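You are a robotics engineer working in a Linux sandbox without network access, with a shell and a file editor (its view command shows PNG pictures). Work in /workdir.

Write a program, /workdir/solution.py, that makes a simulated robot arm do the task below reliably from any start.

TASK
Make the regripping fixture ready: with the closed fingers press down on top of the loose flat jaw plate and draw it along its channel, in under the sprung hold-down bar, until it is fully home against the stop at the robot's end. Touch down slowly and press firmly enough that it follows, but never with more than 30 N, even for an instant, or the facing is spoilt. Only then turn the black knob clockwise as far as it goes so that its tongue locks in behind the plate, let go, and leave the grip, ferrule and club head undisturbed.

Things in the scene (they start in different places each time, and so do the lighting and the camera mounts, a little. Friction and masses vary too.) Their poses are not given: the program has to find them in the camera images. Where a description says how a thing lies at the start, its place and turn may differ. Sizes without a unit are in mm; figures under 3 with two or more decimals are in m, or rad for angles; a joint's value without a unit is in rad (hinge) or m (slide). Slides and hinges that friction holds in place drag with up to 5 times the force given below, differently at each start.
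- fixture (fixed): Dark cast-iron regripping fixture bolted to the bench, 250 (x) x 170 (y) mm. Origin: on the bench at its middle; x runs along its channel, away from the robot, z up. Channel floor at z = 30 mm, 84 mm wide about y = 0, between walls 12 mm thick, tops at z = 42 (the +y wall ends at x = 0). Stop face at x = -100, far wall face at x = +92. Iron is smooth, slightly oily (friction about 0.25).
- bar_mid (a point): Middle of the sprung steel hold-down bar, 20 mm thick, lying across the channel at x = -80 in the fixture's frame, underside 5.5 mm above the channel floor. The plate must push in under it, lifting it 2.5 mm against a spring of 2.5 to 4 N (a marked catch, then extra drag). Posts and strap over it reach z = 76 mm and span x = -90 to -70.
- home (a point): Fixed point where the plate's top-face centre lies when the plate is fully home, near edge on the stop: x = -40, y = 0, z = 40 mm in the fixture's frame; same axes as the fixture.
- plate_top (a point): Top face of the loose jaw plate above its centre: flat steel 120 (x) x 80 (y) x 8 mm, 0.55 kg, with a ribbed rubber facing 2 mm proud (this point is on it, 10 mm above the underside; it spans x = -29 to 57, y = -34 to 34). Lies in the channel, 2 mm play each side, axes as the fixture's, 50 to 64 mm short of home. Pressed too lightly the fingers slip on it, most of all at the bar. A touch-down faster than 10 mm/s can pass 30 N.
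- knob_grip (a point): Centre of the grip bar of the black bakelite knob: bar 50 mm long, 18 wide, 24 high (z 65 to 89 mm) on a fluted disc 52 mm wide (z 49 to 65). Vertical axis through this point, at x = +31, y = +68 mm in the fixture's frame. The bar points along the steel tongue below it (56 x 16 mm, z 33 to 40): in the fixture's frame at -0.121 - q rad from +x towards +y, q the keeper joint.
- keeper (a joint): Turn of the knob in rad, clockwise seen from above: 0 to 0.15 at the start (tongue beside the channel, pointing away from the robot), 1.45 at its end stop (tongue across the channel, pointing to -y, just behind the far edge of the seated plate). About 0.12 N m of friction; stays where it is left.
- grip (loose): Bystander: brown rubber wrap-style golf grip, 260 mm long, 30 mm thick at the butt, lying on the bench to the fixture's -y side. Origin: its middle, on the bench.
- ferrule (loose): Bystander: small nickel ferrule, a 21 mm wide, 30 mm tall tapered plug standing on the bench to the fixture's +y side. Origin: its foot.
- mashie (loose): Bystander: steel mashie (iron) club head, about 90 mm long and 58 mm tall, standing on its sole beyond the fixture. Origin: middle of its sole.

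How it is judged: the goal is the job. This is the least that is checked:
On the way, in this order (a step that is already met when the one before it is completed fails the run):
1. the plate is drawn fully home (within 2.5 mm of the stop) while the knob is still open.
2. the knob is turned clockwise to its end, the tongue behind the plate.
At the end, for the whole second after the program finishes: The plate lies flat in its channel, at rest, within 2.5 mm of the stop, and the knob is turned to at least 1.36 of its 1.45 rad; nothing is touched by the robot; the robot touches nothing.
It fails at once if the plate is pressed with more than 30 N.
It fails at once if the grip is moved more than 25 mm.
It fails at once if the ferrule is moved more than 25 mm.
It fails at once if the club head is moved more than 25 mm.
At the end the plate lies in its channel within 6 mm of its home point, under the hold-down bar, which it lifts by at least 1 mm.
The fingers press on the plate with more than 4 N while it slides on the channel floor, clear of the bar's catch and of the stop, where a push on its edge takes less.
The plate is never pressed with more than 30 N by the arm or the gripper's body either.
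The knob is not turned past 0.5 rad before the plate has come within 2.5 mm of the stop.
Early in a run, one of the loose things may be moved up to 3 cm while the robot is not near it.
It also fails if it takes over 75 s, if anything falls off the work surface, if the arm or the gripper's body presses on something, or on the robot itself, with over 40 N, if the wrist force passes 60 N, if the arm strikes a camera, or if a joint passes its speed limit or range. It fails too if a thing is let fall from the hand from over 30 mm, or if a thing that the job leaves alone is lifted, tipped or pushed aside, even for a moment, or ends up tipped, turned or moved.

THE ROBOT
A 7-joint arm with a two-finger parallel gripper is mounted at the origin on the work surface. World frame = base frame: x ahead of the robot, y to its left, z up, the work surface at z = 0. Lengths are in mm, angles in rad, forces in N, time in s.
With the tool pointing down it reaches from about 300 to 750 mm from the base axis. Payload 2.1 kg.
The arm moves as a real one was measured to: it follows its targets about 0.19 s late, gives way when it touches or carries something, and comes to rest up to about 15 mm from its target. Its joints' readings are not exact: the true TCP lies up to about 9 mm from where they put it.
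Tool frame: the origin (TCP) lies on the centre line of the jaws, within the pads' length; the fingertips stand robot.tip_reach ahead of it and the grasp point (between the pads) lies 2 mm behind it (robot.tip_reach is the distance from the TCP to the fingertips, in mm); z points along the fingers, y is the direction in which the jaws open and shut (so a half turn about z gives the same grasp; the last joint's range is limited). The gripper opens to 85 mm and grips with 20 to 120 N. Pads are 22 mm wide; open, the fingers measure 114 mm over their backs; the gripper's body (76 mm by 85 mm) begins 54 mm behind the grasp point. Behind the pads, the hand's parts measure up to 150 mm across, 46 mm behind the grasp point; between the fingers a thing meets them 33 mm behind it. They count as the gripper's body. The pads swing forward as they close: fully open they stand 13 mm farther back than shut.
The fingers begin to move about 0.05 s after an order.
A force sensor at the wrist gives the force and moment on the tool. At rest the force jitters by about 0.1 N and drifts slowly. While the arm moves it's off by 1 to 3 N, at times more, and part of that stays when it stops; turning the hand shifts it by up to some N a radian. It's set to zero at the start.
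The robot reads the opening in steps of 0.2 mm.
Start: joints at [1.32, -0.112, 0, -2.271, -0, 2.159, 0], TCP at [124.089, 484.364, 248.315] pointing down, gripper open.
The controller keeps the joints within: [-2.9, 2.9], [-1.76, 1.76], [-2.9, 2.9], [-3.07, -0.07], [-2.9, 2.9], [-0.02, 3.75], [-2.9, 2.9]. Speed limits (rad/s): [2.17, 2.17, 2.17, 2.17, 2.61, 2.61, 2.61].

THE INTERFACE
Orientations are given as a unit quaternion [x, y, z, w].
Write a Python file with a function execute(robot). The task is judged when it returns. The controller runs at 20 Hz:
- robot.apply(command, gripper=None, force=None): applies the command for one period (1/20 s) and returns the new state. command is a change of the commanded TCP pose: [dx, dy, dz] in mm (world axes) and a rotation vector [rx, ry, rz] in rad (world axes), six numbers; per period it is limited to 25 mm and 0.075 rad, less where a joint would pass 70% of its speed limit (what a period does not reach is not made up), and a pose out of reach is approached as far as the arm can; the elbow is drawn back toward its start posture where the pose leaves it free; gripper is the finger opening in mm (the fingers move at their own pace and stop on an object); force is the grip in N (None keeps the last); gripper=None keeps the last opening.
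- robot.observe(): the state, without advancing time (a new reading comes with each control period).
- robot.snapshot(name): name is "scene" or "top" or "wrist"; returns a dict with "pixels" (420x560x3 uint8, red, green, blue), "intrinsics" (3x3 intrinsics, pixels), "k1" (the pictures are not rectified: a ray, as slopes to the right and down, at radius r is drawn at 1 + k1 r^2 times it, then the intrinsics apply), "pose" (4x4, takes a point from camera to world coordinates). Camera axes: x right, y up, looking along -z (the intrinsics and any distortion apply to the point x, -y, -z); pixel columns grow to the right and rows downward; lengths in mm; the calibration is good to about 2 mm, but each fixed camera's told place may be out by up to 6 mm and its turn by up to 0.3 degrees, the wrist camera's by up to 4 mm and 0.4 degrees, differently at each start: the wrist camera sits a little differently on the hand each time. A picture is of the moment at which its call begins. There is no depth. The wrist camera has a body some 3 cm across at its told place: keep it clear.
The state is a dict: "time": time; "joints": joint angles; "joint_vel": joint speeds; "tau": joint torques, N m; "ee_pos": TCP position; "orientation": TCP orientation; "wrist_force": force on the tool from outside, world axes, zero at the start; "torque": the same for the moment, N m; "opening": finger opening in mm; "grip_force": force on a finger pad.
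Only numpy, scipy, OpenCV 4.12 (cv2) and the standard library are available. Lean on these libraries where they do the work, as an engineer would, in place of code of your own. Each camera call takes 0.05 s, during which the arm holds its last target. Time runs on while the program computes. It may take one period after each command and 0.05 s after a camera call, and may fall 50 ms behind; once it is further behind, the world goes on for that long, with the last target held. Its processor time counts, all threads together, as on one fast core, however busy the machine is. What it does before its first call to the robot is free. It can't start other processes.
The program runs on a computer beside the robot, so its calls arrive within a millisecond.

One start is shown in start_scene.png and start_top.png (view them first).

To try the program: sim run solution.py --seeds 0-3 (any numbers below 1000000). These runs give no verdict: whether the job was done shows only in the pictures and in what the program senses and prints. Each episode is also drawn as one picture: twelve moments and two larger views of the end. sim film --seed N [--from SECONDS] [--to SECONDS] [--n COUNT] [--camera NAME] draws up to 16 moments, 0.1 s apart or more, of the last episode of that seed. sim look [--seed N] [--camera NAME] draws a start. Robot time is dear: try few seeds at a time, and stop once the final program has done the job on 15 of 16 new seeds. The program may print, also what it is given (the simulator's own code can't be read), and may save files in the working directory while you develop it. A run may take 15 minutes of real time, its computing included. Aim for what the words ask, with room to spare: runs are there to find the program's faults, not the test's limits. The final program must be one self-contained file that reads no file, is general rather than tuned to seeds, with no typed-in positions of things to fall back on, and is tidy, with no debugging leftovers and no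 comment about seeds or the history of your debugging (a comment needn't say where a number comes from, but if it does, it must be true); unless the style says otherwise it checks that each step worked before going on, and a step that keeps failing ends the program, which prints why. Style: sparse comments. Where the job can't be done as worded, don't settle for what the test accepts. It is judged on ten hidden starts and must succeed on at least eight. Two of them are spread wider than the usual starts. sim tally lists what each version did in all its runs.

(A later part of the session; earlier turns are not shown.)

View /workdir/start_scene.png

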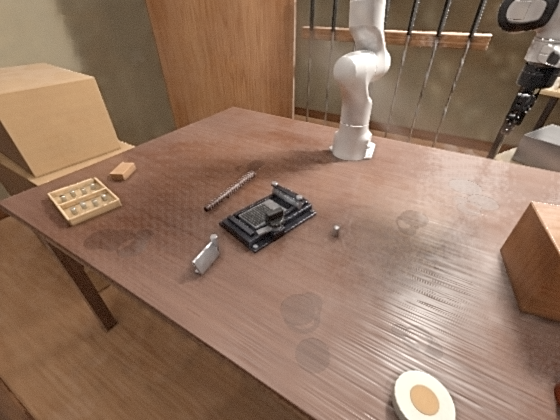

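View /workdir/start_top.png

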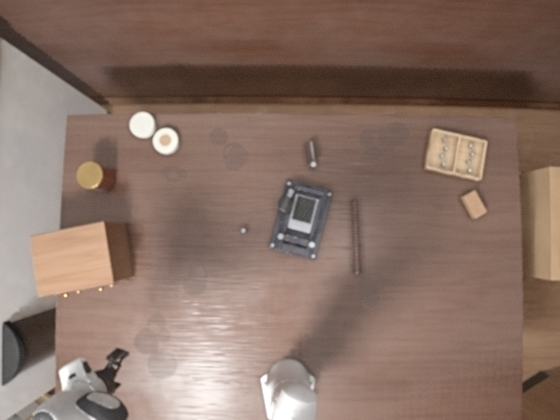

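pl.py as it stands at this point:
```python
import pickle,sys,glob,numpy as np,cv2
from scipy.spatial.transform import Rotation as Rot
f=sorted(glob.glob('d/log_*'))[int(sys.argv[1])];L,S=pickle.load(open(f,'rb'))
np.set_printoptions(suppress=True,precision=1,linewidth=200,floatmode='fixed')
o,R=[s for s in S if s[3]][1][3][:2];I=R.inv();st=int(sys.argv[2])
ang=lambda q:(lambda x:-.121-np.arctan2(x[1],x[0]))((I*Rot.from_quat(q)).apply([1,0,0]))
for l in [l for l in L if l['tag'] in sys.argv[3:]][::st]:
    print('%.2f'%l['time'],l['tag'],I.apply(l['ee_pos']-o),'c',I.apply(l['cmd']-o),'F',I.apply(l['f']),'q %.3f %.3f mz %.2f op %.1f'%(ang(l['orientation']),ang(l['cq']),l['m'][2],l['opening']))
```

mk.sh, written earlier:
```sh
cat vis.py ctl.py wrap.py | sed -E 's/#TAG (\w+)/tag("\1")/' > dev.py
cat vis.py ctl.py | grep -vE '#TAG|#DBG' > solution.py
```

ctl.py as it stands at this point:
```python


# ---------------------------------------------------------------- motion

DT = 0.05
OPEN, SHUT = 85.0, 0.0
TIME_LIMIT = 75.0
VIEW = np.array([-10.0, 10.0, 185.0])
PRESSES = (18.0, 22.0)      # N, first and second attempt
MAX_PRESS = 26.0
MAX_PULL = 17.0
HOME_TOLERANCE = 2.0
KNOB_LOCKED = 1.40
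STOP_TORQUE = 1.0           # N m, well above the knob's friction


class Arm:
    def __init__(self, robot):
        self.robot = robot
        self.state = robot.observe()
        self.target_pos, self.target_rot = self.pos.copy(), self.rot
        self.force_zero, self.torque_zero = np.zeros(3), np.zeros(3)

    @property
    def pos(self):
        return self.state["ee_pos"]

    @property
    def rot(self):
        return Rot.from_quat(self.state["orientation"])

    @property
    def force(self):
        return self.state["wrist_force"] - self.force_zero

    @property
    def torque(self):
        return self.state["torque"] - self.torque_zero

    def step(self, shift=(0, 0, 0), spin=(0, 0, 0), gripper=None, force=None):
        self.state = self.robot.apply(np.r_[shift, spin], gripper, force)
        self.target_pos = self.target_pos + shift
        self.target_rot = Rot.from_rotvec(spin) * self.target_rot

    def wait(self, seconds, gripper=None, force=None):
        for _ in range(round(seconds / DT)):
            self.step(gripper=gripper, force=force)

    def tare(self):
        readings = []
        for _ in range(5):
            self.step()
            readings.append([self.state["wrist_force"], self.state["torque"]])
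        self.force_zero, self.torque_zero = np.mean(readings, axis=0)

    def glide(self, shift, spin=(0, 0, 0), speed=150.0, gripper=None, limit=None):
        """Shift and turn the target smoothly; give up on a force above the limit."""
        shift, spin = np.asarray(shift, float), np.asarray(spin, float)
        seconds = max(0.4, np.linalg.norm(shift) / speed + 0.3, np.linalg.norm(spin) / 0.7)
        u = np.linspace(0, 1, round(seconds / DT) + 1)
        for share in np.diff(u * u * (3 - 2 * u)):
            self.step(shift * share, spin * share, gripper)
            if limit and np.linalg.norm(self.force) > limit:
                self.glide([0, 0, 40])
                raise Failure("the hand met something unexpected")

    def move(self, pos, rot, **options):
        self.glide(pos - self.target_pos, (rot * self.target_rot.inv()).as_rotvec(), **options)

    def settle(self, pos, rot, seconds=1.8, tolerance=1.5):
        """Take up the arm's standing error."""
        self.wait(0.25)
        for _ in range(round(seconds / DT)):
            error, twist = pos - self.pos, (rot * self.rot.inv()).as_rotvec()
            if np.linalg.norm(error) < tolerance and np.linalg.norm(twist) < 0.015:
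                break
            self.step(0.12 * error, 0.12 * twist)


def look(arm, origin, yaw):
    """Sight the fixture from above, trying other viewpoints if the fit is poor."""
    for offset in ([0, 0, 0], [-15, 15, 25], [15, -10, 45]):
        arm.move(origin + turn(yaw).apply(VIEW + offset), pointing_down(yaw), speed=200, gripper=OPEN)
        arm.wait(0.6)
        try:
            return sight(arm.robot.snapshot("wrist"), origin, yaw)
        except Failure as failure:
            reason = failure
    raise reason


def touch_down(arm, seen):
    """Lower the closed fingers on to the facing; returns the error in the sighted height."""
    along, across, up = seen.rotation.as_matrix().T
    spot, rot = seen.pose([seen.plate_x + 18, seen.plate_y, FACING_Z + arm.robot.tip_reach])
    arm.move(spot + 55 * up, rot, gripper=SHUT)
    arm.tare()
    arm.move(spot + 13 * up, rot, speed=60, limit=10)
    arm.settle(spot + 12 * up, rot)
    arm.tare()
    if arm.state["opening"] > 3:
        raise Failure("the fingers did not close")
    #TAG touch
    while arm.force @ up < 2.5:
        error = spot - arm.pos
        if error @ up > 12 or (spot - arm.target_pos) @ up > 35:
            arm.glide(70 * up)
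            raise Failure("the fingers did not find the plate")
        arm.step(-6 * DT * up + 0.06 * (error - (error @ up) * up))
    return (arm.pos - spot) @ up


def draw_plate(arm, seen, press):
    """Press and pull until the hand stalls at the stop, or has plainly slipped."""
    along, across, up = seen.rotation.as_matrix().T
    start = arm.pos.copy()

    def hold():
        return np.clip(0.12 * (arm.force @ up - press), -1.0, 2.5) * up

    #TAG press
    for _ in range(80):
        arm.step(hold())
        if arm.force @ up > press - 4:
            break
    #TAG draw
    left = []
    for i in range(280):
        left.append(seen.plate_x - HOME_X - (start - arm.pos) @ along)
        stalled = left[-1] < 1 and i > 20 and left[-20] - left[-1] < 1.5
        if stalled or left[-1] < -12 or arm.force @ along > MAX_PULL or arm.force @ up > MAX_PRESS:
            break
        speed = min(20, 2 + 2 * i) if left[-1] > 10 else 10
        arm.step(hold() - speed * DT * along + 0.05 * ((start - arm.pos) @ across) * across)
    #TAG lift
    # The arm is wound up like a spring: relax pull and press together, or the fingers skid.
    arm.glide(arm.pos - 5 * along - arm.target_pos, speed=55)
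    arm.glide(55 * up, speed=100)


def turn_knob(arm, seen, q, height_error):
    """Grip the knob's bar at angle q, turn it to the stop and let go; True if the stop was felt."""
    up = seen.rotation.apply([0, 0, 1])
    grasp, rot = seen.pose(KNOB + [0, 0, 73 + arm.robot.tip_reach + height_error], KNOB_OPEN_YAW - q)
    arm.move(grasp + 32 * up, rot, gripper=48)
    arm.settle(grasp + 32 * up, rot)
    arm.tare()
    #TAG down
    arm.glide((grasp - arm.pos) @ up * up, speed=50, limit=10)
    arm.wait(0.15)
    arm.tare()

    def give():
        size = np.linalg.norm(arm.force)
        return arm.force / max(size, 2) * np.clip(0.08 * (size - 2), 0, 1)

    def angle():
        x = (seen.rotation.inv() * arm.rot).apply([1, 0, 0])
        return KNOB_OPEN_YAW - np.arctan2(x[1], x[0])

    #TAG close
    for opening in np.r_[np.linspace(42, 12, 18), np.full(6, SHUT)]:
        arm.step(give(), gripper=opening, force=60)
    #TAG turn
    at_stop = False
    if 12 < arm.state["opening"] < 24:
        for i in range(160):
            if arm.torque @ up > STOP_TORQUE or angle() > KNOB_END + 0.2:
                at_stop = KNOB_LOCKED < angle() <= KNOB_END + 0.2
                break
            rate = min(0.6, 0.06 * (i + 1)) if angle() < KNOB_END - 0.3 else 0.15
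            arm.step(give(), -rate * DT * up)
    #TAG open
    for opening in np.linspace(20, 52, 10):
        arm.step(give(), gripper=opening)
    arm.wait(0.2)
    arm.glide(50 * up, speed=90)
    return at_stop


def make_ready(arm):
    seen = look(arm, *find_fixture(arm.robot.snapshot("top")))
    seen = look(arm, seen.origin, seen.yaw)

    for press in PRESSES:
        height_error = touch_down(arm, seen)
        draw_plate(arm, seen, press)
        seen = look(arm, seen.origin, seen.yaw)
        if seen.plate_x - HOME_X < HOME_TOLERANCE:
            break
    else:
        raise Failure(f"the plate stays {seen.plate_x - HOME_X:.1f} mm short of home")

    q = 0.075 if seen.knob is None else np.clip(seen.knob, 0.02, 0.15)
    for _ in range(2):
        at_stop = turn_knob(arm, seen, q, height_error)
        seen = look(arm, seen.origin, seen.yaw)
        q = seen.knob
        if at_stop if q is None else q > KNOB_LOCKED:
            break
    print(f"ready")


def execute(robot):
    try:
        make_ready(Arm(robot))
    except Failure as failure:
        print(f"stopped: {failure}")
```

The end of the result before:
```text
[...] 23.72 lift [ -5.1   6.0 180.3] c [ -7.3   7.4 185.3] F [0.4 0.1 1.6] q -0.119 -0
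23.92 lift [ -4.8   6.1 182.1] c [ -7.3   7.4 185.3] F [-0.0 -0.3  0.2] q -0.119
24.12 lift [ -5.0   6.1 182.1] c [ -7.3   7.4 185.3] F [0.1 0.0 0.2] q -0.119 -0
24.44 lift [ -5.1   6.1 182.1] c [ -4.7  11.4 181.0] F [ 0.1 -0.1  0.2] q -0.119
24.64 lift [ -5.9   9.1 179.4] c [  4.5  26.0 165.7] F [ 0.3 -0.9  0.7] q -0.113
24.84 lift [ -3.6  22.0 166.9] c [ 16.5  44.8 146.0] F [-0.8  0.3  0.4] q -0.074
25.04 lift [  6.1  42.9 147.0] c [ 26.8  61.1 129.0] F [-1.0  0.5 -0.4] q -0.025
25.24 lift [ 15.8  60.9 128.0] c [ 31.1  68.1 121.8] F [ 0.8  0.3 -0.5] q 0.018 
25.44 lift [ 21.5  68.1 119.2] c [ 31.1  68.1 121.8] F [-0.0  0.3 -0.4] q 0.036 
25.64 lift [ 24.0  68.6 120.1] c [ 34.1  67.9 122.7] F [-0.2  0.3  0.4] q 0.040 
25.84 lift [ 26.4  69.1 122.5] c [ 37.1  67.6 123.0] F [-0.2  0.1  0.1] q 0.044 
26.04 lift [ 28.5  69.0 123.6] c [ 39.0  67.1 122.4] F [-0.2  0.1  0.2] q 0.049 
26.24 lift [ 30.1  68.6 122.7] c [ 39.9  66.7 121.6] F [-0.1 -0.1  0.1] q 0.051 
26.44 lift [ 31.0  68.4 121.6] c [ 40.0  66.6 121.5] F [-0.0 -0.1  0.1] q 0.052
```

```bash
cd /workdir; python3 - <<'E'
s=open('ctl.py').read()
def rep(a,b):
    global s
    assert a in s,a
    s=s.replace(a,b)
rep("TIME_LIMIT = 75.0\n","")
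rep("(18.0, 22.0)","(18.0, 21.5)")
rep("""        arm.step(hold())
""","""        arm.step(hold() - 10 * DT * along)
""")
rep("""        stalled = left[-1] < 1 and i > 20 and left[-20] - left[-1] < 1.5
        if stalled or left[-1] < -12 or arm.force @ along > MAX_PULL or arm.force @ up > MAX_PRESS:
            break
        speed = min(20, 2 + 2 * i) if left[-1] > 10 else 10
""","""        pull = arm.force @ along
        stalled = i > 20 and left[-20] - left[-1] < 1.5 and pull > 0.6 * press
        if (stalled and left[-1] < 1) or left[-1] < -12:
            break
        if pull > MAX_PULL or arm.force @ up > MAX_PRESS:
            break
        speed = 20 if left[-1] > 10 or pull < 4 else 10
""")
rep("""    # The arm is wound up like a spring: relax pull and press together, or the fingers skid.
    arm.glide(arm.pos - 5 * along - arm.target_pos, speed=55)
""","""    # The arm is wound up like a spring: ease the pull ahead of the press, or the fingers skid.
    arm.glide(12 * along, speed=55)
    arm.glide(arm.pos - 3 * along - arm.target_pos, speed=55)
""")
rep("""        q = seen.knob
        if at_stop if q is None else q > KNOB_LOCKED:
            break
    print(f"ready")
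""","""        q = seen.knob
        if q is None and not at_stop:
            raise Failure("the knob's stop was not felt and its tongue cannot be seen")
        if q is None or q > KNOB_LOCKED:
            break
    else:
        raise Failure(f"the knob stays at {q:.2f} rad, short of its stop")

    if seen.plate_x - HOME_X > HOME_TOLERANCE:
        raise Failure("the plate has moved off the stop")
    print("ready: plate home, knob locked")
""")
rep("""    grasp, rot = seen.pose(KNOB + [0, 0, 73 + arm.robot.tip_reach + height_error], KNOB_OPEN_YAW - q)
""","""    height = KNOB_TIP_Z + arm.robot.tip_reach + height_error
    grasp, rot = seen.pose(KNOB + [0, 0, height], KNOB_OPEN_YAW - q)
""")
rep("KNOB_LOCKED = 1.40\n","KNOB_TIP_Z = 73.0           # fingertip height on the knob's bar\nKNOB_LOCKED = 1.40\n")
rep("""        arm.move(origin + turn(yaw).apply(VIEW + offset), pointing_down(yaw), speed=200, gripper=OPEN)
""","""        viewpoint = origin + turn(yaw).apply(VIEW + offset)
        arm.move(viewpoint, pointing_down(yaw), speed=200, gripper=OPEN)
""")
rep("    along, across, up = seen.rotation.as_matrix().T\n    spot","    up = seen.rotation.apply([0, 0, 1])\n    spot")
rep("    def give():\n","    def give():\n        \"\"\"Yield to side forces so that the hand finds the knob's axis.\"\"\"\n")
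open('ctl.py','w').write(s)
E
sh mk.sh
sed -e 's/PRESSES = (18.0/PRESSES = (6.5/' -e 's/if arm.torque @ up > STOP_TORQUE or/if (q<.3 and angle()>1.0) or arm.torque @ up > STOP_TORQUE or/' dev.py > dev_retry.py
sim run dev_retry.py --seeds 4; sim run dev.py --seeds 5-7;  python3 pl.py -1 4 press draw lift | cut -c1-70|head -56
```

```text
seed 4: ran (59.93 s, 0.53 s of it while the program computed)
  peaks (forces smoothed over 0.04 s; joint_speed as a share of its limit): {'wrist_N': 25.33, 'joint_speed': 0.43}
  printed:
    t4.0 [ 5.332e+02 -4.800e+00  3.000e-01] [-0.012 -0.018 -0.281] plate 18.51 -0.39 -0.004 knob 0.13
    t5.2 [532.9  -5.3  -0. ] [-0.013 -0.02  -0.281] plate 18.60 -0.42 -0.005 knob 0.13
    t20.1 [532.8  -5.4  -0. ] [-0.014 -0.019 -0.281] plate -13.06 0.06 -0.025 knob 0.135
    t35.4 [532.9  -5.3   0. ] [-0.014 -0.019 -0.281] plate -39.30 0.53 -0.019 knob 0.13
    t46.2 [ 5.329e+02 -5.300e+00 -2.000e-01] [-0.012 -0.018 -0.28 ] plate -39.23 0.55 -0.022 knob 1.045
    t58.5 [ 5.329e+02 -5.200e+00 -3.000e-01] [-0.01  -0.018 -0.28 ] plate -39.21 0.47 -0.021 knob 1.445
    ready: plate home, knob locked
    d/log_1799219592414.pkl
      start  t0.1 fz max 1.4 fxy max 2.7 mz max 0.02
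      touch  t8.8 fz max 3.9 fxy max 1.3 mz max 0.02
      press  t10.6 fz max 17.5 fxy max 3.6 mz max 0.02
      draw   t10.9 fz max 22.0 fxy max 13.9 mz max 0.03
      lift   t16.9 fz max 20.7 fxy max 14.3 mz max 0.04
      down   t37.8 fz max 0.7 fxy max 0.8 mz max 0.01
      close  t39.1 fz max 5.9 fxy max 6.6 mz max 0.01
      turn   t40.3 fz max 4.2 fxy max 4.5 mz max 1.12
      open   t42.3 fz max 1.2 fxy max 2.2 mz max 1.21
seed 4 drawn, picture: /workdir/pics/film_9_4.png
1 run
seed 5: ran (36.43 s, 0.38 s of it while the program computed)
  peaks (forces smoothed over 0.04 s; joint_speed as a share of its limit): {'wrist_N': 21.47, 'joint_speed': 0.42}
  printed:
    t3.6 [503.5 118.9   1.6] [-0.008 -0.018 -0.143] plate 10.59 -0.41 -0.008 knob 0.015
    t4.7 [503.5 118.7   1.5] [-0.007 -0.019 -0.144] plate 10.59 -0.37 -0.007 knob 0.015
    t21.4 [503.3 118.6   1.3] [-0.009 -0.018 -0.144] plate -39.24 0.42 -0.021 knob 0.01
    t35.0 [503.4 118.8   1.3] [-0.007 -0.017 -0.143] plate -39.30 0.26 -0.021 knob 1.45
    ready: plate home, knob locked
    d/log_1799219612387.pkl
      start  t0.2 fz max 1.5 fxy max 2.2 mz max 0.02
      touch  t8.2 fz max 2.8 fxy max 1.2 mz max 0.01
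      press  t10.8 fz max 15.0 fxy max 5.3 mz max 0.00
      draw   t11.5 fz max 18.8 fxy max 13.0 mz max 0.00
      lift   t17.6 fz max 17.0 fxy max 13.2 mz max 0.01
      down   t23.9 fz max 0.7 fxy max 0.7 mz max 0.01
      close  t25.2 fz max 5.7 fxy max 5.3 mz max 0.22
      turn   t26.4 fz max 4.1 fxy max 3.8 mz max 1.10
      open   t30.5 fz max 1.6 fxy max 2.2 mz max 1.21
seed 6: ran (37.74 s, 0.39 s of it while the program computed)
  peaks (forces smoothed over 0.04 s; joint_speed as a share of its limit): {'wrist_N': 20.33, 'joint_speed': 0.42}
  printed:
    t4.2 [584.8  14.7   6.6] [-0.015 -0.017 -0.077] plate 23.84 0.12 -0.003 knob 0.115
    t5.3 [584.7  14.1   6.4] [-0.016 -0.017 -0.078] plate 23.94 0.10 -0.001 knob 0.11
    t23.0 [584.9  14.    6.4] [-0.016 -0.019 -0.079] plate -39.84 -1.83 -0.004 knob 0.11
    t36.3 [584.9  13.9   6.5] [-0.017 -0.017 -0.078] plate -39.91 -1.87 -0.003 knob 1.455
    ready: plate home, knob locked
    d/log_1799219612656.pkl
      start  t0.2 fz max 1.5 fxy max 2.4 mz max 0.05
      touch  t9.0 fz max 2.8 fxy max 1.1 mz max 0.03
      press  t11.8 fz max 14.1 fxy max 4.0 mz max 0.02
      draw   t12.8 fz max 18.9 fxy max 11.0 mz max 0.02
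      lift   t19.3 fz max 17.3 fxy max 11.3 mz max 0.03
      down   t25.4 fz max 0.5 fxy max 0.6 mz max 0.02
      close  t26.8 fz max 4.1 fxy max 4.1 mz max 0.22
      turn   t28.0 fz max 4.1 fxy max 5.3 mz max 1.02
      open   t31.8 fz max 0.9 fxy max 1.8 mz max 1.13
seed 7: ran (36.73 s, 0.38 s of it while the program computed)
  peaks (forces smoothed over 0.04 s; joint_speed as a share of its limit): {'wrist_N': 21.36, 'joint_speed': 0.41}
  printed:
    t3.6 [587.4 196.5   5.1] [-0.008 -0.024 -0.18 ] plate 14.19 0.51 0.007 knob 0.125
    t4.7 [587.5 195.9   4.6] [-0.008 -0.023 -0.181] plate 14.30 0.45 0.005 knob 0.12
    t22.2 [587.7 195.9   4.8] [-0.008 -0.025 -0.181] plate -40.05 1.67 -0.003 knob 0.12
    t35.3 [587.8 195.9   4.5] [-0.007 -0.025 -0.181] plate -39.99 1.55 -0.000 knob 1.45
    ready: plate home, knob locked
    d/log_1799219612929.pkl
      start  t0.1 fz max 1.3 fxy max 2.9 mz max 0.02
      touch  t8.4 fz max 2.6 fxy max 1.3 mz max 0.01
      press  t11.4 fz max 14.7 fxy max 4.9 mz max 0.00
      draw   t12.3 fz max 19.0 fxy max 12.5 mz max -0.01
      lift   t18.4 fz max 17.4 fxy max 12.8 mz max 0.02
      down   t24.6 fz max 0.6 fxy max 0.6 mz max 0.02
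      close  t26.0 fz max 4.2 fxy max 4.2 mz max 0.01
      turn   t27.2 fz max 3.9 fxy max 5.5 mz max 1.03
      open   t30.8 fz max 1.2 fxy max 2.5 mz max 1.14
seed 5 drawn, picture: /workdir/pics/film_12_5.png
seed 6 drawn, picture: /workdir/pics/film_12_6.png
seed 7 drawn, picture: /workdir/pics/film_12_7.png
3 run
11.41 press [32.5  0.4 55.1] c [38.9  3.7 49.1] F [-0.7 -0.4  2.6] q -
11.61 press [32.4  0.5 55.1] c [36.9  3.7 45.1] F [-1.1 -0.9  4.7] q -
11.81 press [32.4  0.5 55.0] c [34.9  3.7 41.1] F [-1.7 -1.5  7.0] q -
12.01 press [32.4  0.5 54.9] c [32.9  3.7 37.1] F [-2.5 -2.3 10.4] q -
12.21 press [32.3  0.5 54.8] c [30.9  3.7 34.2] F [-3.5 -3.1 14.7] q -
12.41 draw [32.2  0.5 54.7] c [26.9  3.6 33.0] F [-3.3 -3.5 16.1] q -0
12.61 draw [32.0  0.6 54.7] c [22.9  3.6 32.1] F [-1.7 -3.4 16.0] q -0
12.81 draw [31.7  0.6 54.7] c [18.9  3.6 31.2] F [-0.4 -3.1 16.3] q -0
13.01 draw [31.4  0.6 54.7] c [14.9  3.6 30.4] F [ 1.0 -3.2 16.2] q -0
13.21 draw [31.2  0.6 54.7] c [10.9  3.5 29.6] F [ 2.4 -3.0 16.1] q -0
13.41 draw [30.9  0.7 54.7] c [ 6.9  3.5 28.6] F [ 3.8 -3.0 16.1] q -0
13.61 draw [30.6  0.7 54.7] c [ 2.9  3.4 27.7] F [ 5.1 -2.8 15.9] q -0
13.81 draw [29.6  1.1 54.7] c [-1.1  3.4 26.8] F [ 5.7 -2.7 16.7] q -0
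14.01 draw [26.8  2.2 54.7] c [-5.1  3.1 26.0] F [ 6.3 -2.6 16.0] q -0
14.21 draw [25.1  2.3 54.7] c [-9.1  2.8 25.3] F [ 6.4 -2.6 17.0] q -0
14.41 draw [22.1  2.3 54.8] c [-13.1   2.4  24.8] F [ 7.0 -2.2 17.2] q
14.61 draw [18.5  2.3 54.9] c [-17.1   2.0  24.3] F [ 6.7 -2.2 16.8] q
14.81 draw [14.9  2.3 54.9] c [-21.1   1.7  24.0] F [ 6.8 -2.0 17.7] q
15.01 draw [11.1  2.2 55.0] c [-25.1   1.3  24.0] F [ 7.2 -2.2 17.8] q
15.21 draw [ 7.1  2.3 55.0] c [-29.1   1.0  24.0] F [ 7.1 -2.0 17.7] q
15.41 draw [ 3.1  2.4 55.1] c [-33.1   0.6  24.0] F [ 6.7 -1.8 18.0] q
15.61 draw [ 1.7  2.4 55.2] c [-37.1   0.2  23.7] F [ 8.9 -1.6 17.0] q
15.81 draw [ 1.5  2.4 55.2] c [-41.1  -0.2  23.2] F [10.6 -1.5 16.8] q
16.01 draw [ 1.1  2.4 55.2] c [-45.1  -0.6  22.6] F [11.7 -1.4 16.7] q
16.21 draw [-1.5  2.5 55.2] c [-49.1  -1.0  22.2] F [10.9 -1.7 17.6] q
16.41 draw [-9.0  2.6 55.3] c [-53.1  -1.4  22.2] F [ 9.2 -1.7 18.4] q
16.61 draw [-15.4   2.7  55.4] c [-56.1  -1.9  22.5] F [ 8.8 -1.0 18.1
16.81 draw [-19.0   2.8  55.5] c [-58.1  -2.3  22.6] F [ 9.0 -0.7 18.2
17.01 draw [-21.1   2.8  55.5] c [-60.1  -2.8  22.7] F [ 8.9 -0.7 18.2
17.21 draw [-23.0   2.8  55.6] c [-62.1  -3.3  22.7] F [ 8.9 -0.5 18.3
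17.41 draw [-24.9   2.7  55.6] c [-64.1  -3.8  22.9] F [10.1 -0.7 16.5
17.61 draw [-25.1   2.7  55.6] c [-66.1  -4.2  22.5] F [10.3 -0.4 17.6
17.81 draw [-25.2   2.7  55.6] c [-68.1  -4.7  22.2] F [10.9 -0.2 17.3
18.01 draw [-25.3   2.7  55.6] c [-70.1  -5.1  21.9] F [11.7  0.1 17.4
18.21 draw [-25.5   2.7  55.6] c [-72.1  -5.6  21.5] F [12.4  0.2 17.1
18.41 lift [-25.6   2.7  55.6] c [-71.8  -5.8  21.3] F [13.1  0.3 17.1
18.61 lift [-25.6   2.7  55.6] c [-65.3  -5.8  21.3] F [13.0  0.2 17.0
18.81 lift [-25.5   2.7  55.7] c [-61.1  -5.8  21.3] F [11.7 -0.3 16.1
19.01 lift [-25.4   2.7  55.8] c [-58.7  -5.2  23.8] F [10.9 -0.5 15.8
19.21 lift [-25.3   2.8  55.9] c [-52.6  -3.6  30.2] F [ 9.1 -0.6 13.6
19.41 lift [-25.1   2.8  56.2] c [-44.8  -1.5  38.5] F [8.6 0.2 7.9] q
19.61 lift [-26.2   2.3  56.4] c [-37.0   0.5  46.8] F [4.5 1.5 4.4] q
19.81 lift [-27.8   1.7  56.5] c [-30.9   2.1  53.2] F [2.0 0.9 2.1] q
20.01 lift [-28.6   1.1  56.6] c [-28.5   2.7  55.7] F [0.5 0.2 0.5] q
20.21 lift [-28.9   0.8  56.7] c [-28.5   2.7  63.4] F [0.2 0.4 0.3] q
20.41 lift [-28.0   1.2  59.0] c [-28.5   2.7  80.8] F [-0.2  0.4 -0.8
20.61 lift [-25.5   2.6  71.7] c [-28.5   2.7  99.3] F [ 0.4 -0.2 -0.5
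20.81 lift [-24.5   3.2  91.8] c [-28.5   2.7 110.2] F [0.6 0.3 0.7] q
21.01 lift [-24.5   3.3 104.8] c [-25.8   3.4 119.5] F [0.1 0.4 0.5] q
21.21 lift [-23.7   3.4 113.6] c [-17.1   5.7 148.0] F [-0.0 -0.0 -1.0
21.41 lift [-15.1   5.4 140.2] c [ -8.4   7.9 176.5] F [-0.1  0.4 -0.5
21.61 lift [ -4.9   6.5 171.7] c [ -5.7   8.6 185.3] F [ 0.7 -0.0  0.0
21.81 lift [ -1.4   7.1 182.2] c [ -5.7   8.6 185.3] F [ 0.2 -0.2  0.5
22.01 lift [ -2.2   7.1 182.0] c [ -5.7   8.6 185.3] F [ 0.1  0.2 -0.1
22.32 lift [ -2.4   7.2 182.0] c [ -5.4   9.1 184.7] F [ 0.2 -0.1 -0.1
22.52 lift [ -2.6   7.5 181.6] c [  0.6  18.8 174.1] F [ 0.3 -0.3  0.5
```

```bash
cd /workdir; python3 - <<'E'
s=open('ctl.py').read()
s=s.replace('''    print("ready: plate home, knob locked")
''','''    knob = "its stop" if q is None else f"{q:.2f} rad"
    print(f"ready: plate {seen.plate_x - HOME_X:.1f} mm from home, knob at {knob}")
''')
open('ctl.py','w').write(s)
E
sh mk.sh; cat solution.py | sed -n '195,420p'; sim run solution.py --seeds 100-103; sim run solution.py --seeds 104-107
```

```text
            return ((project(shot, to_world(model(p), p)[:, :3]) - target) * normal).sum(1)

        def cost(p):
            e = misfit(p)[seen]
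            return np.r_[e / (1 + (e / 0.7) ** 2) ** 0.3, (p - prior) / spread]

        p = least_squares(cost, p, x_scale="jac", max_nfev=8).x
    good = seen & (abs(misfit(p)) < 1.5)
    first_end = len(CAPS) + len(BOLTS)
    ends, sides = np.split(good[first_end:], [len(PLATE_ENDS)])
    if good[:len(CAPS)].mean() < 0.55 or ends.sum() < 14 or sides.sum() < 20:
        raise Failure("the wrist picture does not match the fixture and plate")

    def tongue_support(q):
        return image.support(to_world(placed(TONGUE, turn(KNOB_OPEN_YAW - q), KNOB), p))

    angles = np.arange(-0.1, KNOB_END + 0.1, 0.01)
    scores = np.array([tongue_support(q) for q in angles])
    near = scores > 0.9 * scores.max()
    near &= abs(angles - angles[scores.argmax()]) < 0.06
    knob = angles[near].mean() if scores.max() > 20 * len(TONGUE) else None
    return Sighting(p[:3], Rot.from_euler("xyz", p[3:6]), p[6], p[7], knob)


# ---------------------------------------------------------------- motion

DT = 0.05
OPEN, SHUT = 85.0, 0.0
VIEW = np.array([-10.0, 10.0, 185.0])
PRESSES = (18.0, 21.5)      # N, first and second attempt
MAX_PRESS = 26.0
MAX_PULL = 17.0
HOME_TOLERANCE = 2.0
KNOB_TIP_Z = 73.0           # fingertip height on the knob's bar
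KNOB_LOCKED = 1.40
STOP_TORQUE = 1.0           # N m, well above the knob's friction


class Arm:
    def __init__(self, robot):
        self.robot = robot
        self.state = robot.observe()
        self.target_pos, self.target_rot = self.pos.copy(), self.rot
        self.force_zero, self.torque_zero = np.zeros(3), np.zeros(3)

    @property
    def pos(self):
        return self.state["ee_pos"]

    @property
    def rot(self):
        return Rot.from_quat(self.state["orientation"])

    @property
    def force(self):
        return self.state["wrist_force"] - self.force_zero

    @property
    def torque(self):
        return self.state["torque"] - self.torque_zero

    def step(self, shift=(0, 0, 0), spin=(0, 0, 0), gripper=None, force=None):
        self.state = self.robot.apply(np.r_[shift, spin], gripper, force)
        self.target_pos = self.target_pos + shift
        self.target_rot = Rot.from_rotvec(spin) * self.target_rot

    def wait(self, seconds, gripper=None, force=None):
        for _ in range(round(seconds / DT)):
            self.step(gripper=gripper, force=force)

    def tare(self):
        readings = []
        for _ in range(5):
            self.step()
            readings.append([self.state["wrist_force"], self.state["torque"]])
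        self.force_zero, self.torque_zero = np.mean(readings, axis=0)

    def glide(self, shift, spin=(0, 0, 0), speed=150.0, gripper=None, limit=None):
        """Shift and turn the target smoothly; give up on a force above the limit."""
        shift, spin = np.asarray(shift, float), np.asarray(spin, float)
        seconds = max(0.4, np.linalg.norm(shift) / speed + 0.3, np.linalg.norm(spin) / 0.7)
        u = np.linspace(0, 1, round(seconds / DT) + 1)
        for share in np.diff(u * u * (3 - 2 * u)):
            self.step(shift * share, spin * share, gripper)
            if limit and np.linalg.norm(self.force) > limit:
                self.glide([0, 0, 40])
                raise Failure("the hand met something unexpected")

    def move(self, pos, rot, **options):
        self.glide(pos - self.target_pos, (rot * self.target_rot.inv()).as_rotvec(), **options)

    def settle(self, pos, rot, seconds=1.8, tolerance=1.5):
        """Take up the arm's standing error."""
        self.wait(0.25)
        for _ in range(round(seconds / DT)):
            error, twist = pos - self.pos, (rot * self.rot.inv()).as_rotvec()
            if np.linalg.norm(error) < tolerance and np.linalg.norm(twist) < 0.015:
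                break
            self.step(0.12 * error, 0.12 * twist)


def look(arm, origin, yaw):
    """Sight the fixture from above, trying other viewpoints if the fit is poor."""
    for offset in ([0, 0, 0], [-15, 15, 25], [15, -10, 45]):
        viewpoint = origin + turn(yaw).apply(VIEW + offset)
        arm.move(viewpoint, pointing_down(yaw), speed=200, gripper=OPEN)
        arm.wait(0.6)
        try:
            return sight(arm.robot.snapshot("wrist"), origin, yaw)
        except Failure as failure:
            reason = failure
    raise reason


def touch_down(arm, seen):
    """Lower the closed fingers on to the facing; returns the error in the sighted height."""
    up = seen.rotation.apply([0, 0, 1])
    spot, rot = seen.pose([seen.plate_x + 18, seen.plate_y, FACING_Z + arm.robot.tip_reach])
    arm.move(spot + 55 * up, rot, gripper=SHUT)
    arm.tare()
    arm.move(spot + 13 * up, rot, speed=60, limit=10)
    arm.settle(spot + 12 * up, rot)
    arm.tare()
    if arm.state["opening"] > 3:
        raise Failure("the fingers did not close")
    while arm.force @ up < 2.5:
        error = spot - arm.pos
        if error @ up > 12 or (spot - arm.target_pos) @ up > 35:
            arm.glide(70 * up)
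            raise Failure("the fingers did not find the plate")
        arm.step(-6 * DT * up + 0.06 * (error - (error @ up) * up))
    return (arm.pos - spot) @ up


def draw_plate(arm, seen, press):
    """Press and pull until the hand stalls at the stop, or has plainly slipped."""
    along, across, up = seen.rotation.as_matrix().T
    start = arm.pos.copy()

    def hold():
        return np.clip(0.12 * (arm.force @ up - press), -1.0, 2.5) * up

    for _ in range(80):
        arm.step(hold() - 10 * DT * along)
        if arm.force @ up > press - 4:
            break
    left = []
    for i in range(280):
        left.append(seen.plate_x - HOME_X - (start - arm.pos) @ along)
        pull = arm.force @ along
        stalled = i > 20 and left[-20] - left[-1] < 1.5 and pull > 0.6 * press
        if (stalled and left[-1] < 1) or left[-1] < -12:
            break
        if pull > MAX_PULL or arm.force @ up > MAX_PRESS:
            break
        speed = 20 if left[-1] > 10 or pull < 4 else 10
        arm.step(hold() - speed * DT * along + 0.05 * ((start - arm.pos) @ across) * across)
    # The arm is wound up like a spring: ease the pull ahead of the press, or the fingers skid.
    arm.glide(12 * along, speed=55)
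    arm.glide(arm.pos - 3 * along - arm.target_pos, speed=55)
    arm.glide(55 * up, speed=100)


def turn_knob(arm, seen, q, height_error):
    """Grip the knob's bar at angle q, turn it to the stop and let go; True if the stop was felt."""
    up = seen.rotation.apply([0, 0, 1])
    height = KNOB_TIP_Z + arm.robot.tip_reach + height_error
    grasp, rot = seen.pose(KNOB + [0, 0, height], KNOB_OPEN_YAW - q)
    arm.move(grasp + 32 * up, rot, gripper=48)
    arm.settle(grasp + 32 * up, rot)
    arm.tare()
    arm.glide((grasp - arm.pos) @ up * up, speed=50, limit=10)
    arm.wait(0.15)
    arm.tare()

    def give():
        """Yield to side forces so that the hand finds the knob's axis."""
        size = np.linalg.norm(arm.force)
        return arm.force / max(size, 2) * np.clip(0.08 * (size - 2), 0, 1)

    def angle():
        x = (seen.rotation.inv() * arm.rot).apply([1, 0, 0])
        return KNOB_OPEN_YAW - np.arctan2(x[1], x[0])

    for opening in np.r_[np.linspace(42, 12, 18), np.full(6, SHUT)]:
        arm.step(give(), gripper=opening, force=60)
    at_stop = False
    if 12 < arm.state["opening"] < 24:
        for i in range(160):
            if arm.torque @ up > STOP_TORQUE or angle() > KNOB_END + 0.2:
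                at_stop = KNOB_LOCKED < angle() <= KNOB_END + 0.2
                break
            rate = min(0.6, 0.06 * (i + 1)) if angle() < KNOB_END - 0.3 else 0.15
            arm.step(give(), -rate * DT * up)
    for opening in np.linspace(20, 52, 10):
        arm.step(give(), gripper=opening)
    arm.wait(0.2)
    arm.glide(50 * up, speed=90)
    return at_stop


def make_ready(arm):
    seen = look(arm, *find_fixture(arm.robot.snapshot("top")))
    seen = look(arm, seen.origin, seen.yaw)

    for press in PRESSES:
        height_error = touch_down(arm, seen)
        draw_plate(arm, seen, press)
        seen = look(arm, seen.origin, seen.yaw)
        if seen.plate_x - HOME_X < HOME_TOLERANCE:
            break
    else:
        raise Failure(f"the plate stays {seen.plate_x - HOME_X:.1f} mm short of home")

    q = 0.075 if seen.knob is None else np.clip(seen.knob, 0.02, 0.15)
    for _ in range(2):
        at_stop = turn_knob(arm, seen, q, height_error)
        seen = look(arm, seen.origin, seen.yaw)
        q = seen.knob
        if q is None and not at_stop:
            raise Failure("the knob's stop was not felt and its tongue cannot be seen")
        if q is None or q > KNOB_LOCKED:
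            break
    else:
        raise Failure(f"the knob stays at {q:.2f} rad, short of its stop")

seed 100: ran (37.38 s, 0.33 s of it while the program computed)
  peaks (forces smoothed over 0.04 s; joint_speed as a share of its limit): {'wrist_N': 21.17, 'joint_speed': 0.42}
  printed:
    ready: plate 0.6 mm from home, knob at 1.45 rad
seed 101: ran (36.93 s, 0.33 s of it while the program computed)
  peaks (forces smoothed over 0.04 s; joint_speed as a share of its limit): {'wrist_N': 20.11, 'joint_speed': 0.42}
  printed:
    ready: plate 0.4 mm from home, knob at 1.45 rad
seed 102: ran (36.69 s, 0.34 s of it while the program computed)
  peaks (forces smoothed over 0.04 s; joint_speed as a share of its limit): {'wrist_N': 21.05, 'joint_speed': 0.42}
  printed:
    ready: plate 0.3 mm from home, knob at 1.45 rad
seed 103: ran (38.94 s, 0.39 s of it while the program computed)
  peaks (forces smoothed over 0.04 s; joint_speed as a share of its limit): {'wrist_N': 24.05, 'joint_speed': 0.43}
  printed:
    ready: plate -0.2 mm from home, knob at 1.45 rad
seed 100 drawn, picture: /workdir/pics/film_16_100.png
seed 101 drawn, picture: /workdir/pics/film_16_101.png
seed 102 drawn, picture: /workdir/pics/film_16_102.png
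seed 103 drawn, picture: /workdir/pics/film_16_103.png
4 run
seed 104: ran (36.4 s, 0.35 s of it while the program computed)
  peaks (forces smoothed over 0.04 s; joint_speed as a share of its limit): {'wrist_N': 21.71, 'joint_speed': 0.42}
  printed:
    ready: plate 0.0 mm from home, knob at 1.45 rad
seed 105: ran (37.3 s, 0.35 s of it while the program computed)
  peaks (forces smoothed over 0.04 s; joint_speed as a share of its limit): {'wrist_N': 21.61, 'joint_speed': 0.42}
  printed:
    ready: plate 0.0 mm from home, knob at 1.44 rad
seed 106: ran (38.72 s, 0.32 s of it while the program computed)
  peaks (forces smoothed over 0.04 s; joint_speed as a share of its limit): {'wrist_N': 21.93, 'joint_speed': 0.43}
  printed:
    ready: plate -0.2 mm from home, knob at 1.45 rad
seed 107: ran (37.08 s, 0.33 s of it while the program computed)
  peaks (forces smoothed over 0.04 s; joint_speed as a share of its limit): {'wrist_N': 21.98, 'joint_speed': 0.43}
  printed:
    ready: plate -0.1 mm from home, knob at 1.45 rad
seed 104 drawn, picture: /workdir/pics/film_20_104.png
seed 105 drawn, picture: /workdir/pics/film_20_105.png
seed 106 drawn, picture: /workdir/pics/film_20_106.png
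seed 107 drawn, picture: /workdir/pics/film_20_107.png
4 run
```

View /workdir/pics/film_16_103.png

```bash
cd /workdir; sim run solution.py --seeds 108-111; sim run solution.py --seeds 112-115; sim tally
python3 -c "
import cv2,numpy as np,glob
I=[cv2.resize(cv2.imread(glob.glob(f'pics/film_*_{s}.png')[0])[675:],(800,300),interpolation=cv2.INTER_AREA)[:, :700] for s in range(100,116)]
I.append(I[0]*0);I.append(I[0]*0)
cv2.imwrite('d/m.png',np.vstack([np.hstack(I[i:i+3]) for i in range(0,18,3)]))"
```

View /workdir/d/m.png

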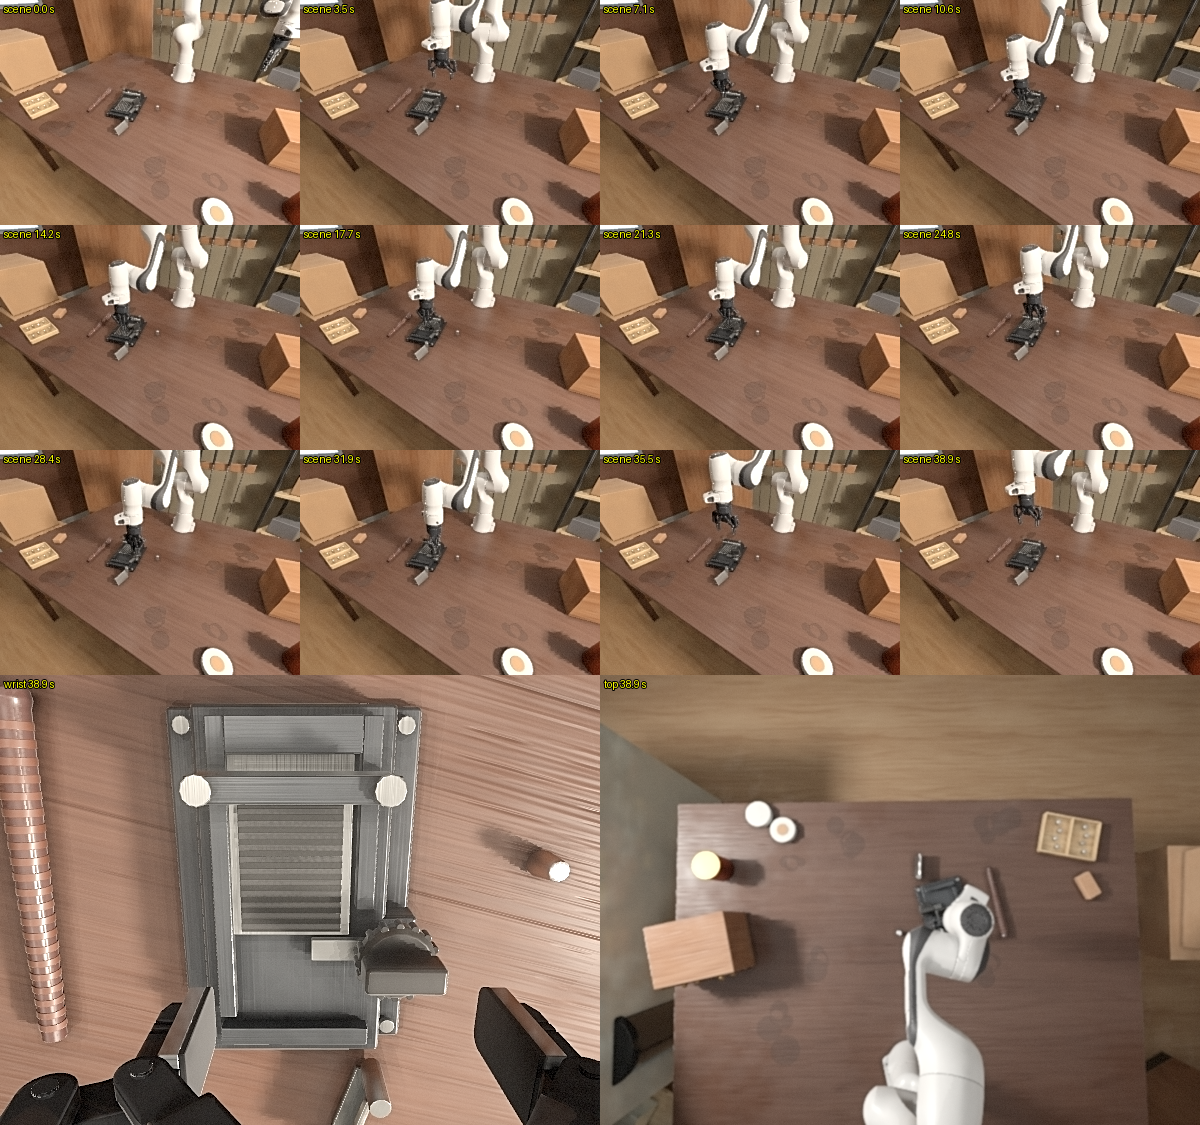

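```text
seed 108: ran (36.33 s, 0.33 s of it while the program computed)
  peaks (forces smoothed over 0.04 s; joint_speed as a share of its limit): {'wrist_N': 20.38, 'joint_speed': 0.41}
  printed:
    ready: plate 0.5 mm from home, knob at 1.45 rad
seed 109: ran (36.29 s, 0.34 s of it while the program computed)
  peaks (forces smoothed over 0.04 s; joint_speed as a share of its limit): {'wrist_N': 21.09, 'joint_speed': 0.42}
  printed:
    ready: plate -0.2 mm from home, knob at 1.45 rad
seed 110: ran (37.68 s, 0.33 s of it while the program computed)
  peaks (forces smoothed over 0.04 s; joint_speed as a share of its limit): {'wrist_N': 21.13, 'joint_speed': 0.41}
  printed:
    ready: plate 0.9 mm from home, knob at 1.44 rad
seed 111: ran (37.84 s, 0.34 s of it while the program computed)
  peaks (forces smoothed over 0.04 s; joint_speed as a share of its limit): {'wrist_N': 22.51, 'joint_speed': 0.43}
  printed:
    ready: plate -0.0 mm from home, knob at 1.45 rad
seed 108 drawn, picture: /workdir/pics/film_24_108.png
seed 109 drawn, picture: /workdir/pics/film_24_109.png
seed 110 drawn, picture: /workdir/pics/film_24_110.png
seed 111 drawn, picture: /workdir/pics/film_24_111.png
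4 run
seed 112: ran (37.35 s, 0.35 s of it while the program computed)
  peaks (forces smoothed over 0.04 s; joint_speed as a share of its limit): {'wrist_N': 20.83, 'joint_speed': 0.41}
  printed:
    ready: plate 1.0 mm from home, knob at 1.45 rad
seed 113: ran (38.39 s, 0.34 s of it while the program computed)
  peaks (forces smoothed over 0.04 s; joint_speed as a share of its limit): {'wrist_N': 21.96, 'joint_speed': 0.42}
  printed:
    ready: plate -0.0 mm from home, knob at 1.45 rad
seed 114: ran (37.01 s, 0.36 s of it while the program computed)
  peaks (forces smoothed over 0.04 s; joint_speed as a share of its limit): {'wrist_N': 22.42, 'joint_speed': 0.44}
  printed:
    ready: plate -0.2 mm from home, knob at 1.45 rad
seed 115: ran (35.91 s, 0.36 s of it while the program computed)
  peaks (forces smoothed over 0.04 s; joint_speed as a share of its limit): {'wrist_N': 21.68, 'joint_speed': 0.43}
  printed:
    ready: plate -0.2 mm from home, knob at 1.45 rad
seed 112 drawn, picture: /workdir/pics/film_28_112.png
seed 113 drawn, picture: /workdir/pics/film_28_113.png
seed 114 drawn, picture: /workdir/pics/film_28_114.png
seed 115 drawn, picture: /workdir/pics/film_28_115.png
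4 run
version 1, p0.py: 1 runs, on seeds 0; peak wrist force 0 N, highest fall 0 mm, largest shift of a thing to be left alone 0 mm
version 2, p1.py: 3 runs, on seeds 0-2; peak wrist force 1 N, highest fall 0 mm, largest shift of a thing to be left alone 0 mm
version 3, dev.py: 1 runs, on seeds 0; peak wrist force 22 N, highest fall 0 mm, largest shift of a thing to be left alone 0 mm
version 4, dev.py: 3 runs, on seeds 1-3; peak wrist force 22 N, highest fall 0 mm, largest shift of a thing to be left alone 0 mm
version 5, dev_retry.py: 1 runs, on seeds 4; peak wrist force 25 N, highest fall 0 mm, largest shift of a thing to be left alone 0 mm
version 6, dev.py: 3 runs, on seeds 5-7; peak wrist force 22 N, highest fall 0 mm, largest shift of a thing to be left alone 0 mm
version 7, solution.py as it stands: 16 runs, on seeds 100-115; peak wrist force 24 N, highest fall 0 mm, largest shift of a thing to be left alone 0 mm
```

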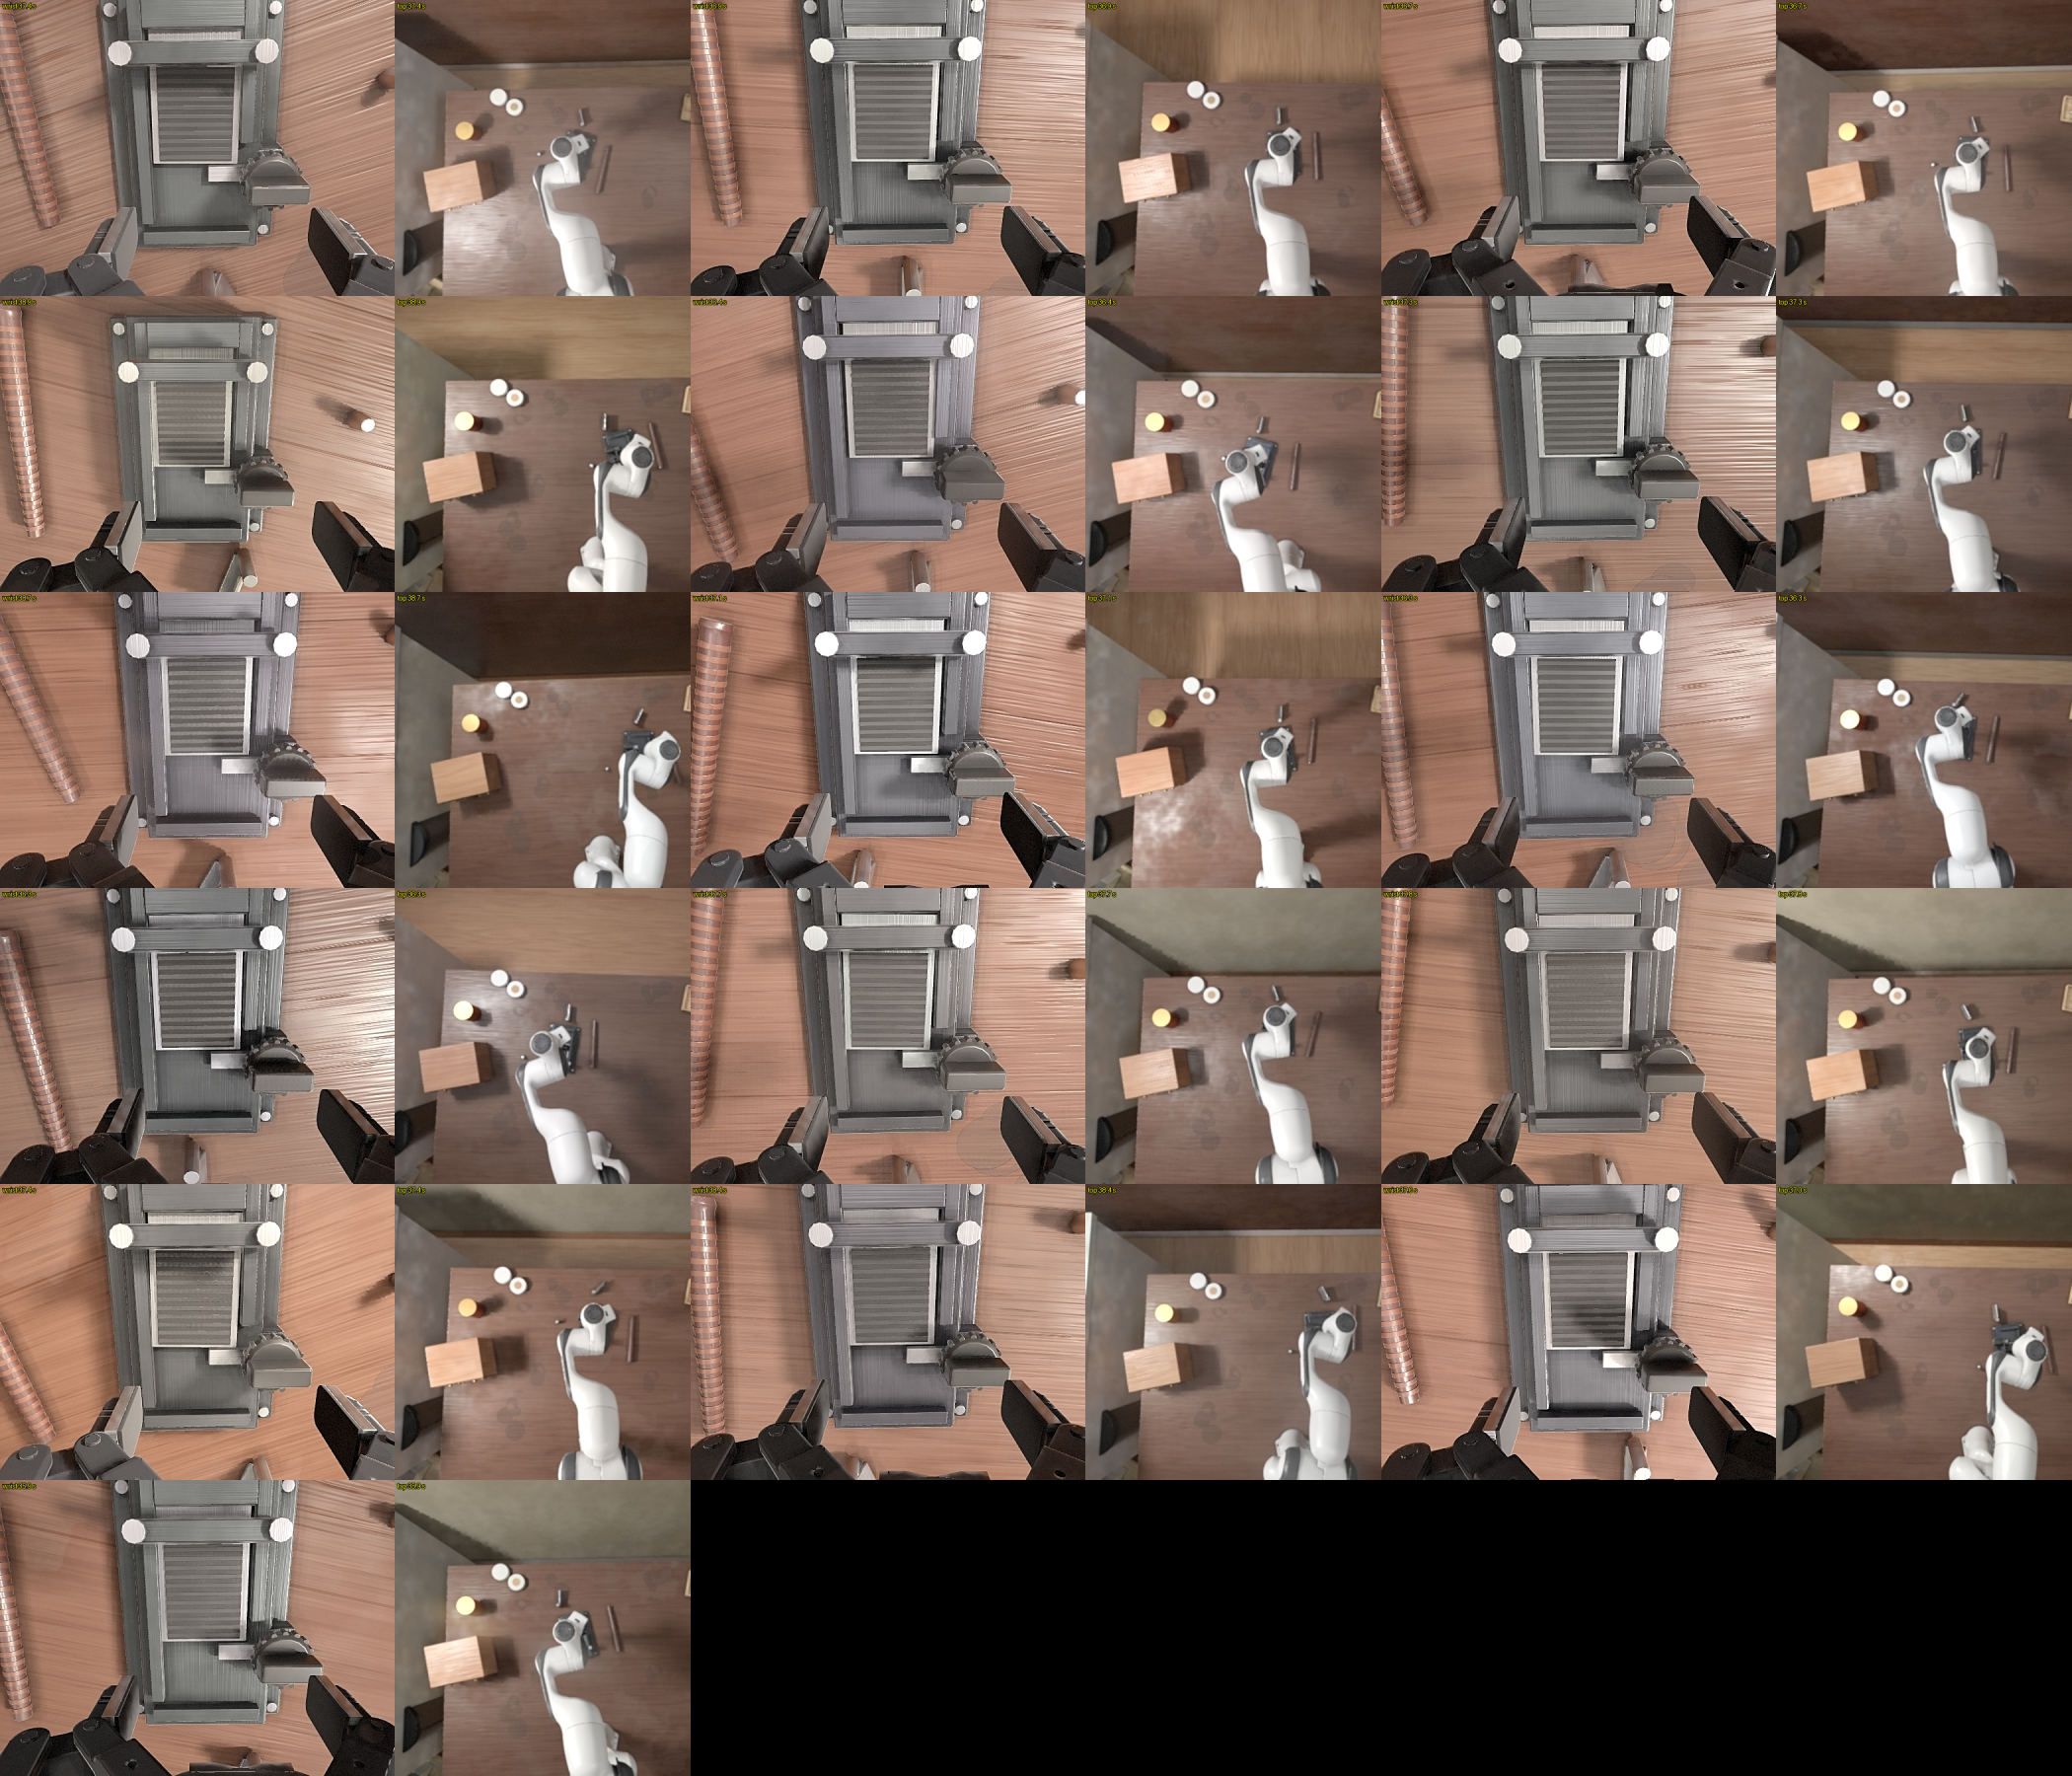

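```bash
cd /workdir; grep -nE '#|open\(|pickle|seed|import' solution.py; tail -16 solution.py; rm -rf d p0.py p1.py v*.py ctl.py wrap.py mk.sh pl.py dev*.py __pycache__; ls; sim tally | tail -1
```

```text
2:from collections import namedtuple
4:import cv2
5:import numpy as np
6:from scipy.ndimage import map_coordinates
7:from scipy.optimize import least_squares
8:from scipy.spatial.transform import Rotation as Rot
10:# Fixture frame, mm and rad.
33:# ---------------------------------------------------------------- vision
94:# An outline is an array of rows: point (3), direction from bright to dark (3).
180:    # p: fixture origin, tilts and yaw; plate x, y and yaw in the fixture.
219:# ---------------------------------------------------------------- motion
224:PRESSES = (18.0, 21.5)      # N, first and second attempt
228:KNOB_TIP_Z = 73.0           # fingertip height on the knob's bar
230:STOP_TORQUE = 1.0           # N m, well above the knob's friction
352:    # The arm is wound up like a spring: ease the pull ahead of the press, or the fingers skid.
        if q is None or q > KNOB_LOCKED:
            break
    else:
        raise Failure(f"the knob stays at {q:.2f} rad, short of its stop")

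    if seen.plate_x - HOME_X > HOME_TOLERANCE:
        raise Failure("the plate has moved off the stop")
    knob = "its stop" if q is None else f"{q:.2f} rad"
    print(f"ready: plate {seen.plate_x - HOME_X:.1f} mm from home, knob at {knob}")


def execute(robot):
    try:
        make_ready(Arm(robot))
    except Failure as failure:
        print(f"stopped: {failure}")
pics
solution.py
start_scene.png
start_top.png
version 7, solution.py as it stands: 16 runs, on seeds 100-115; peak wrist force 24 N, highest fall 0 mm, largest shift of a thing to be left alone 0 mm
```

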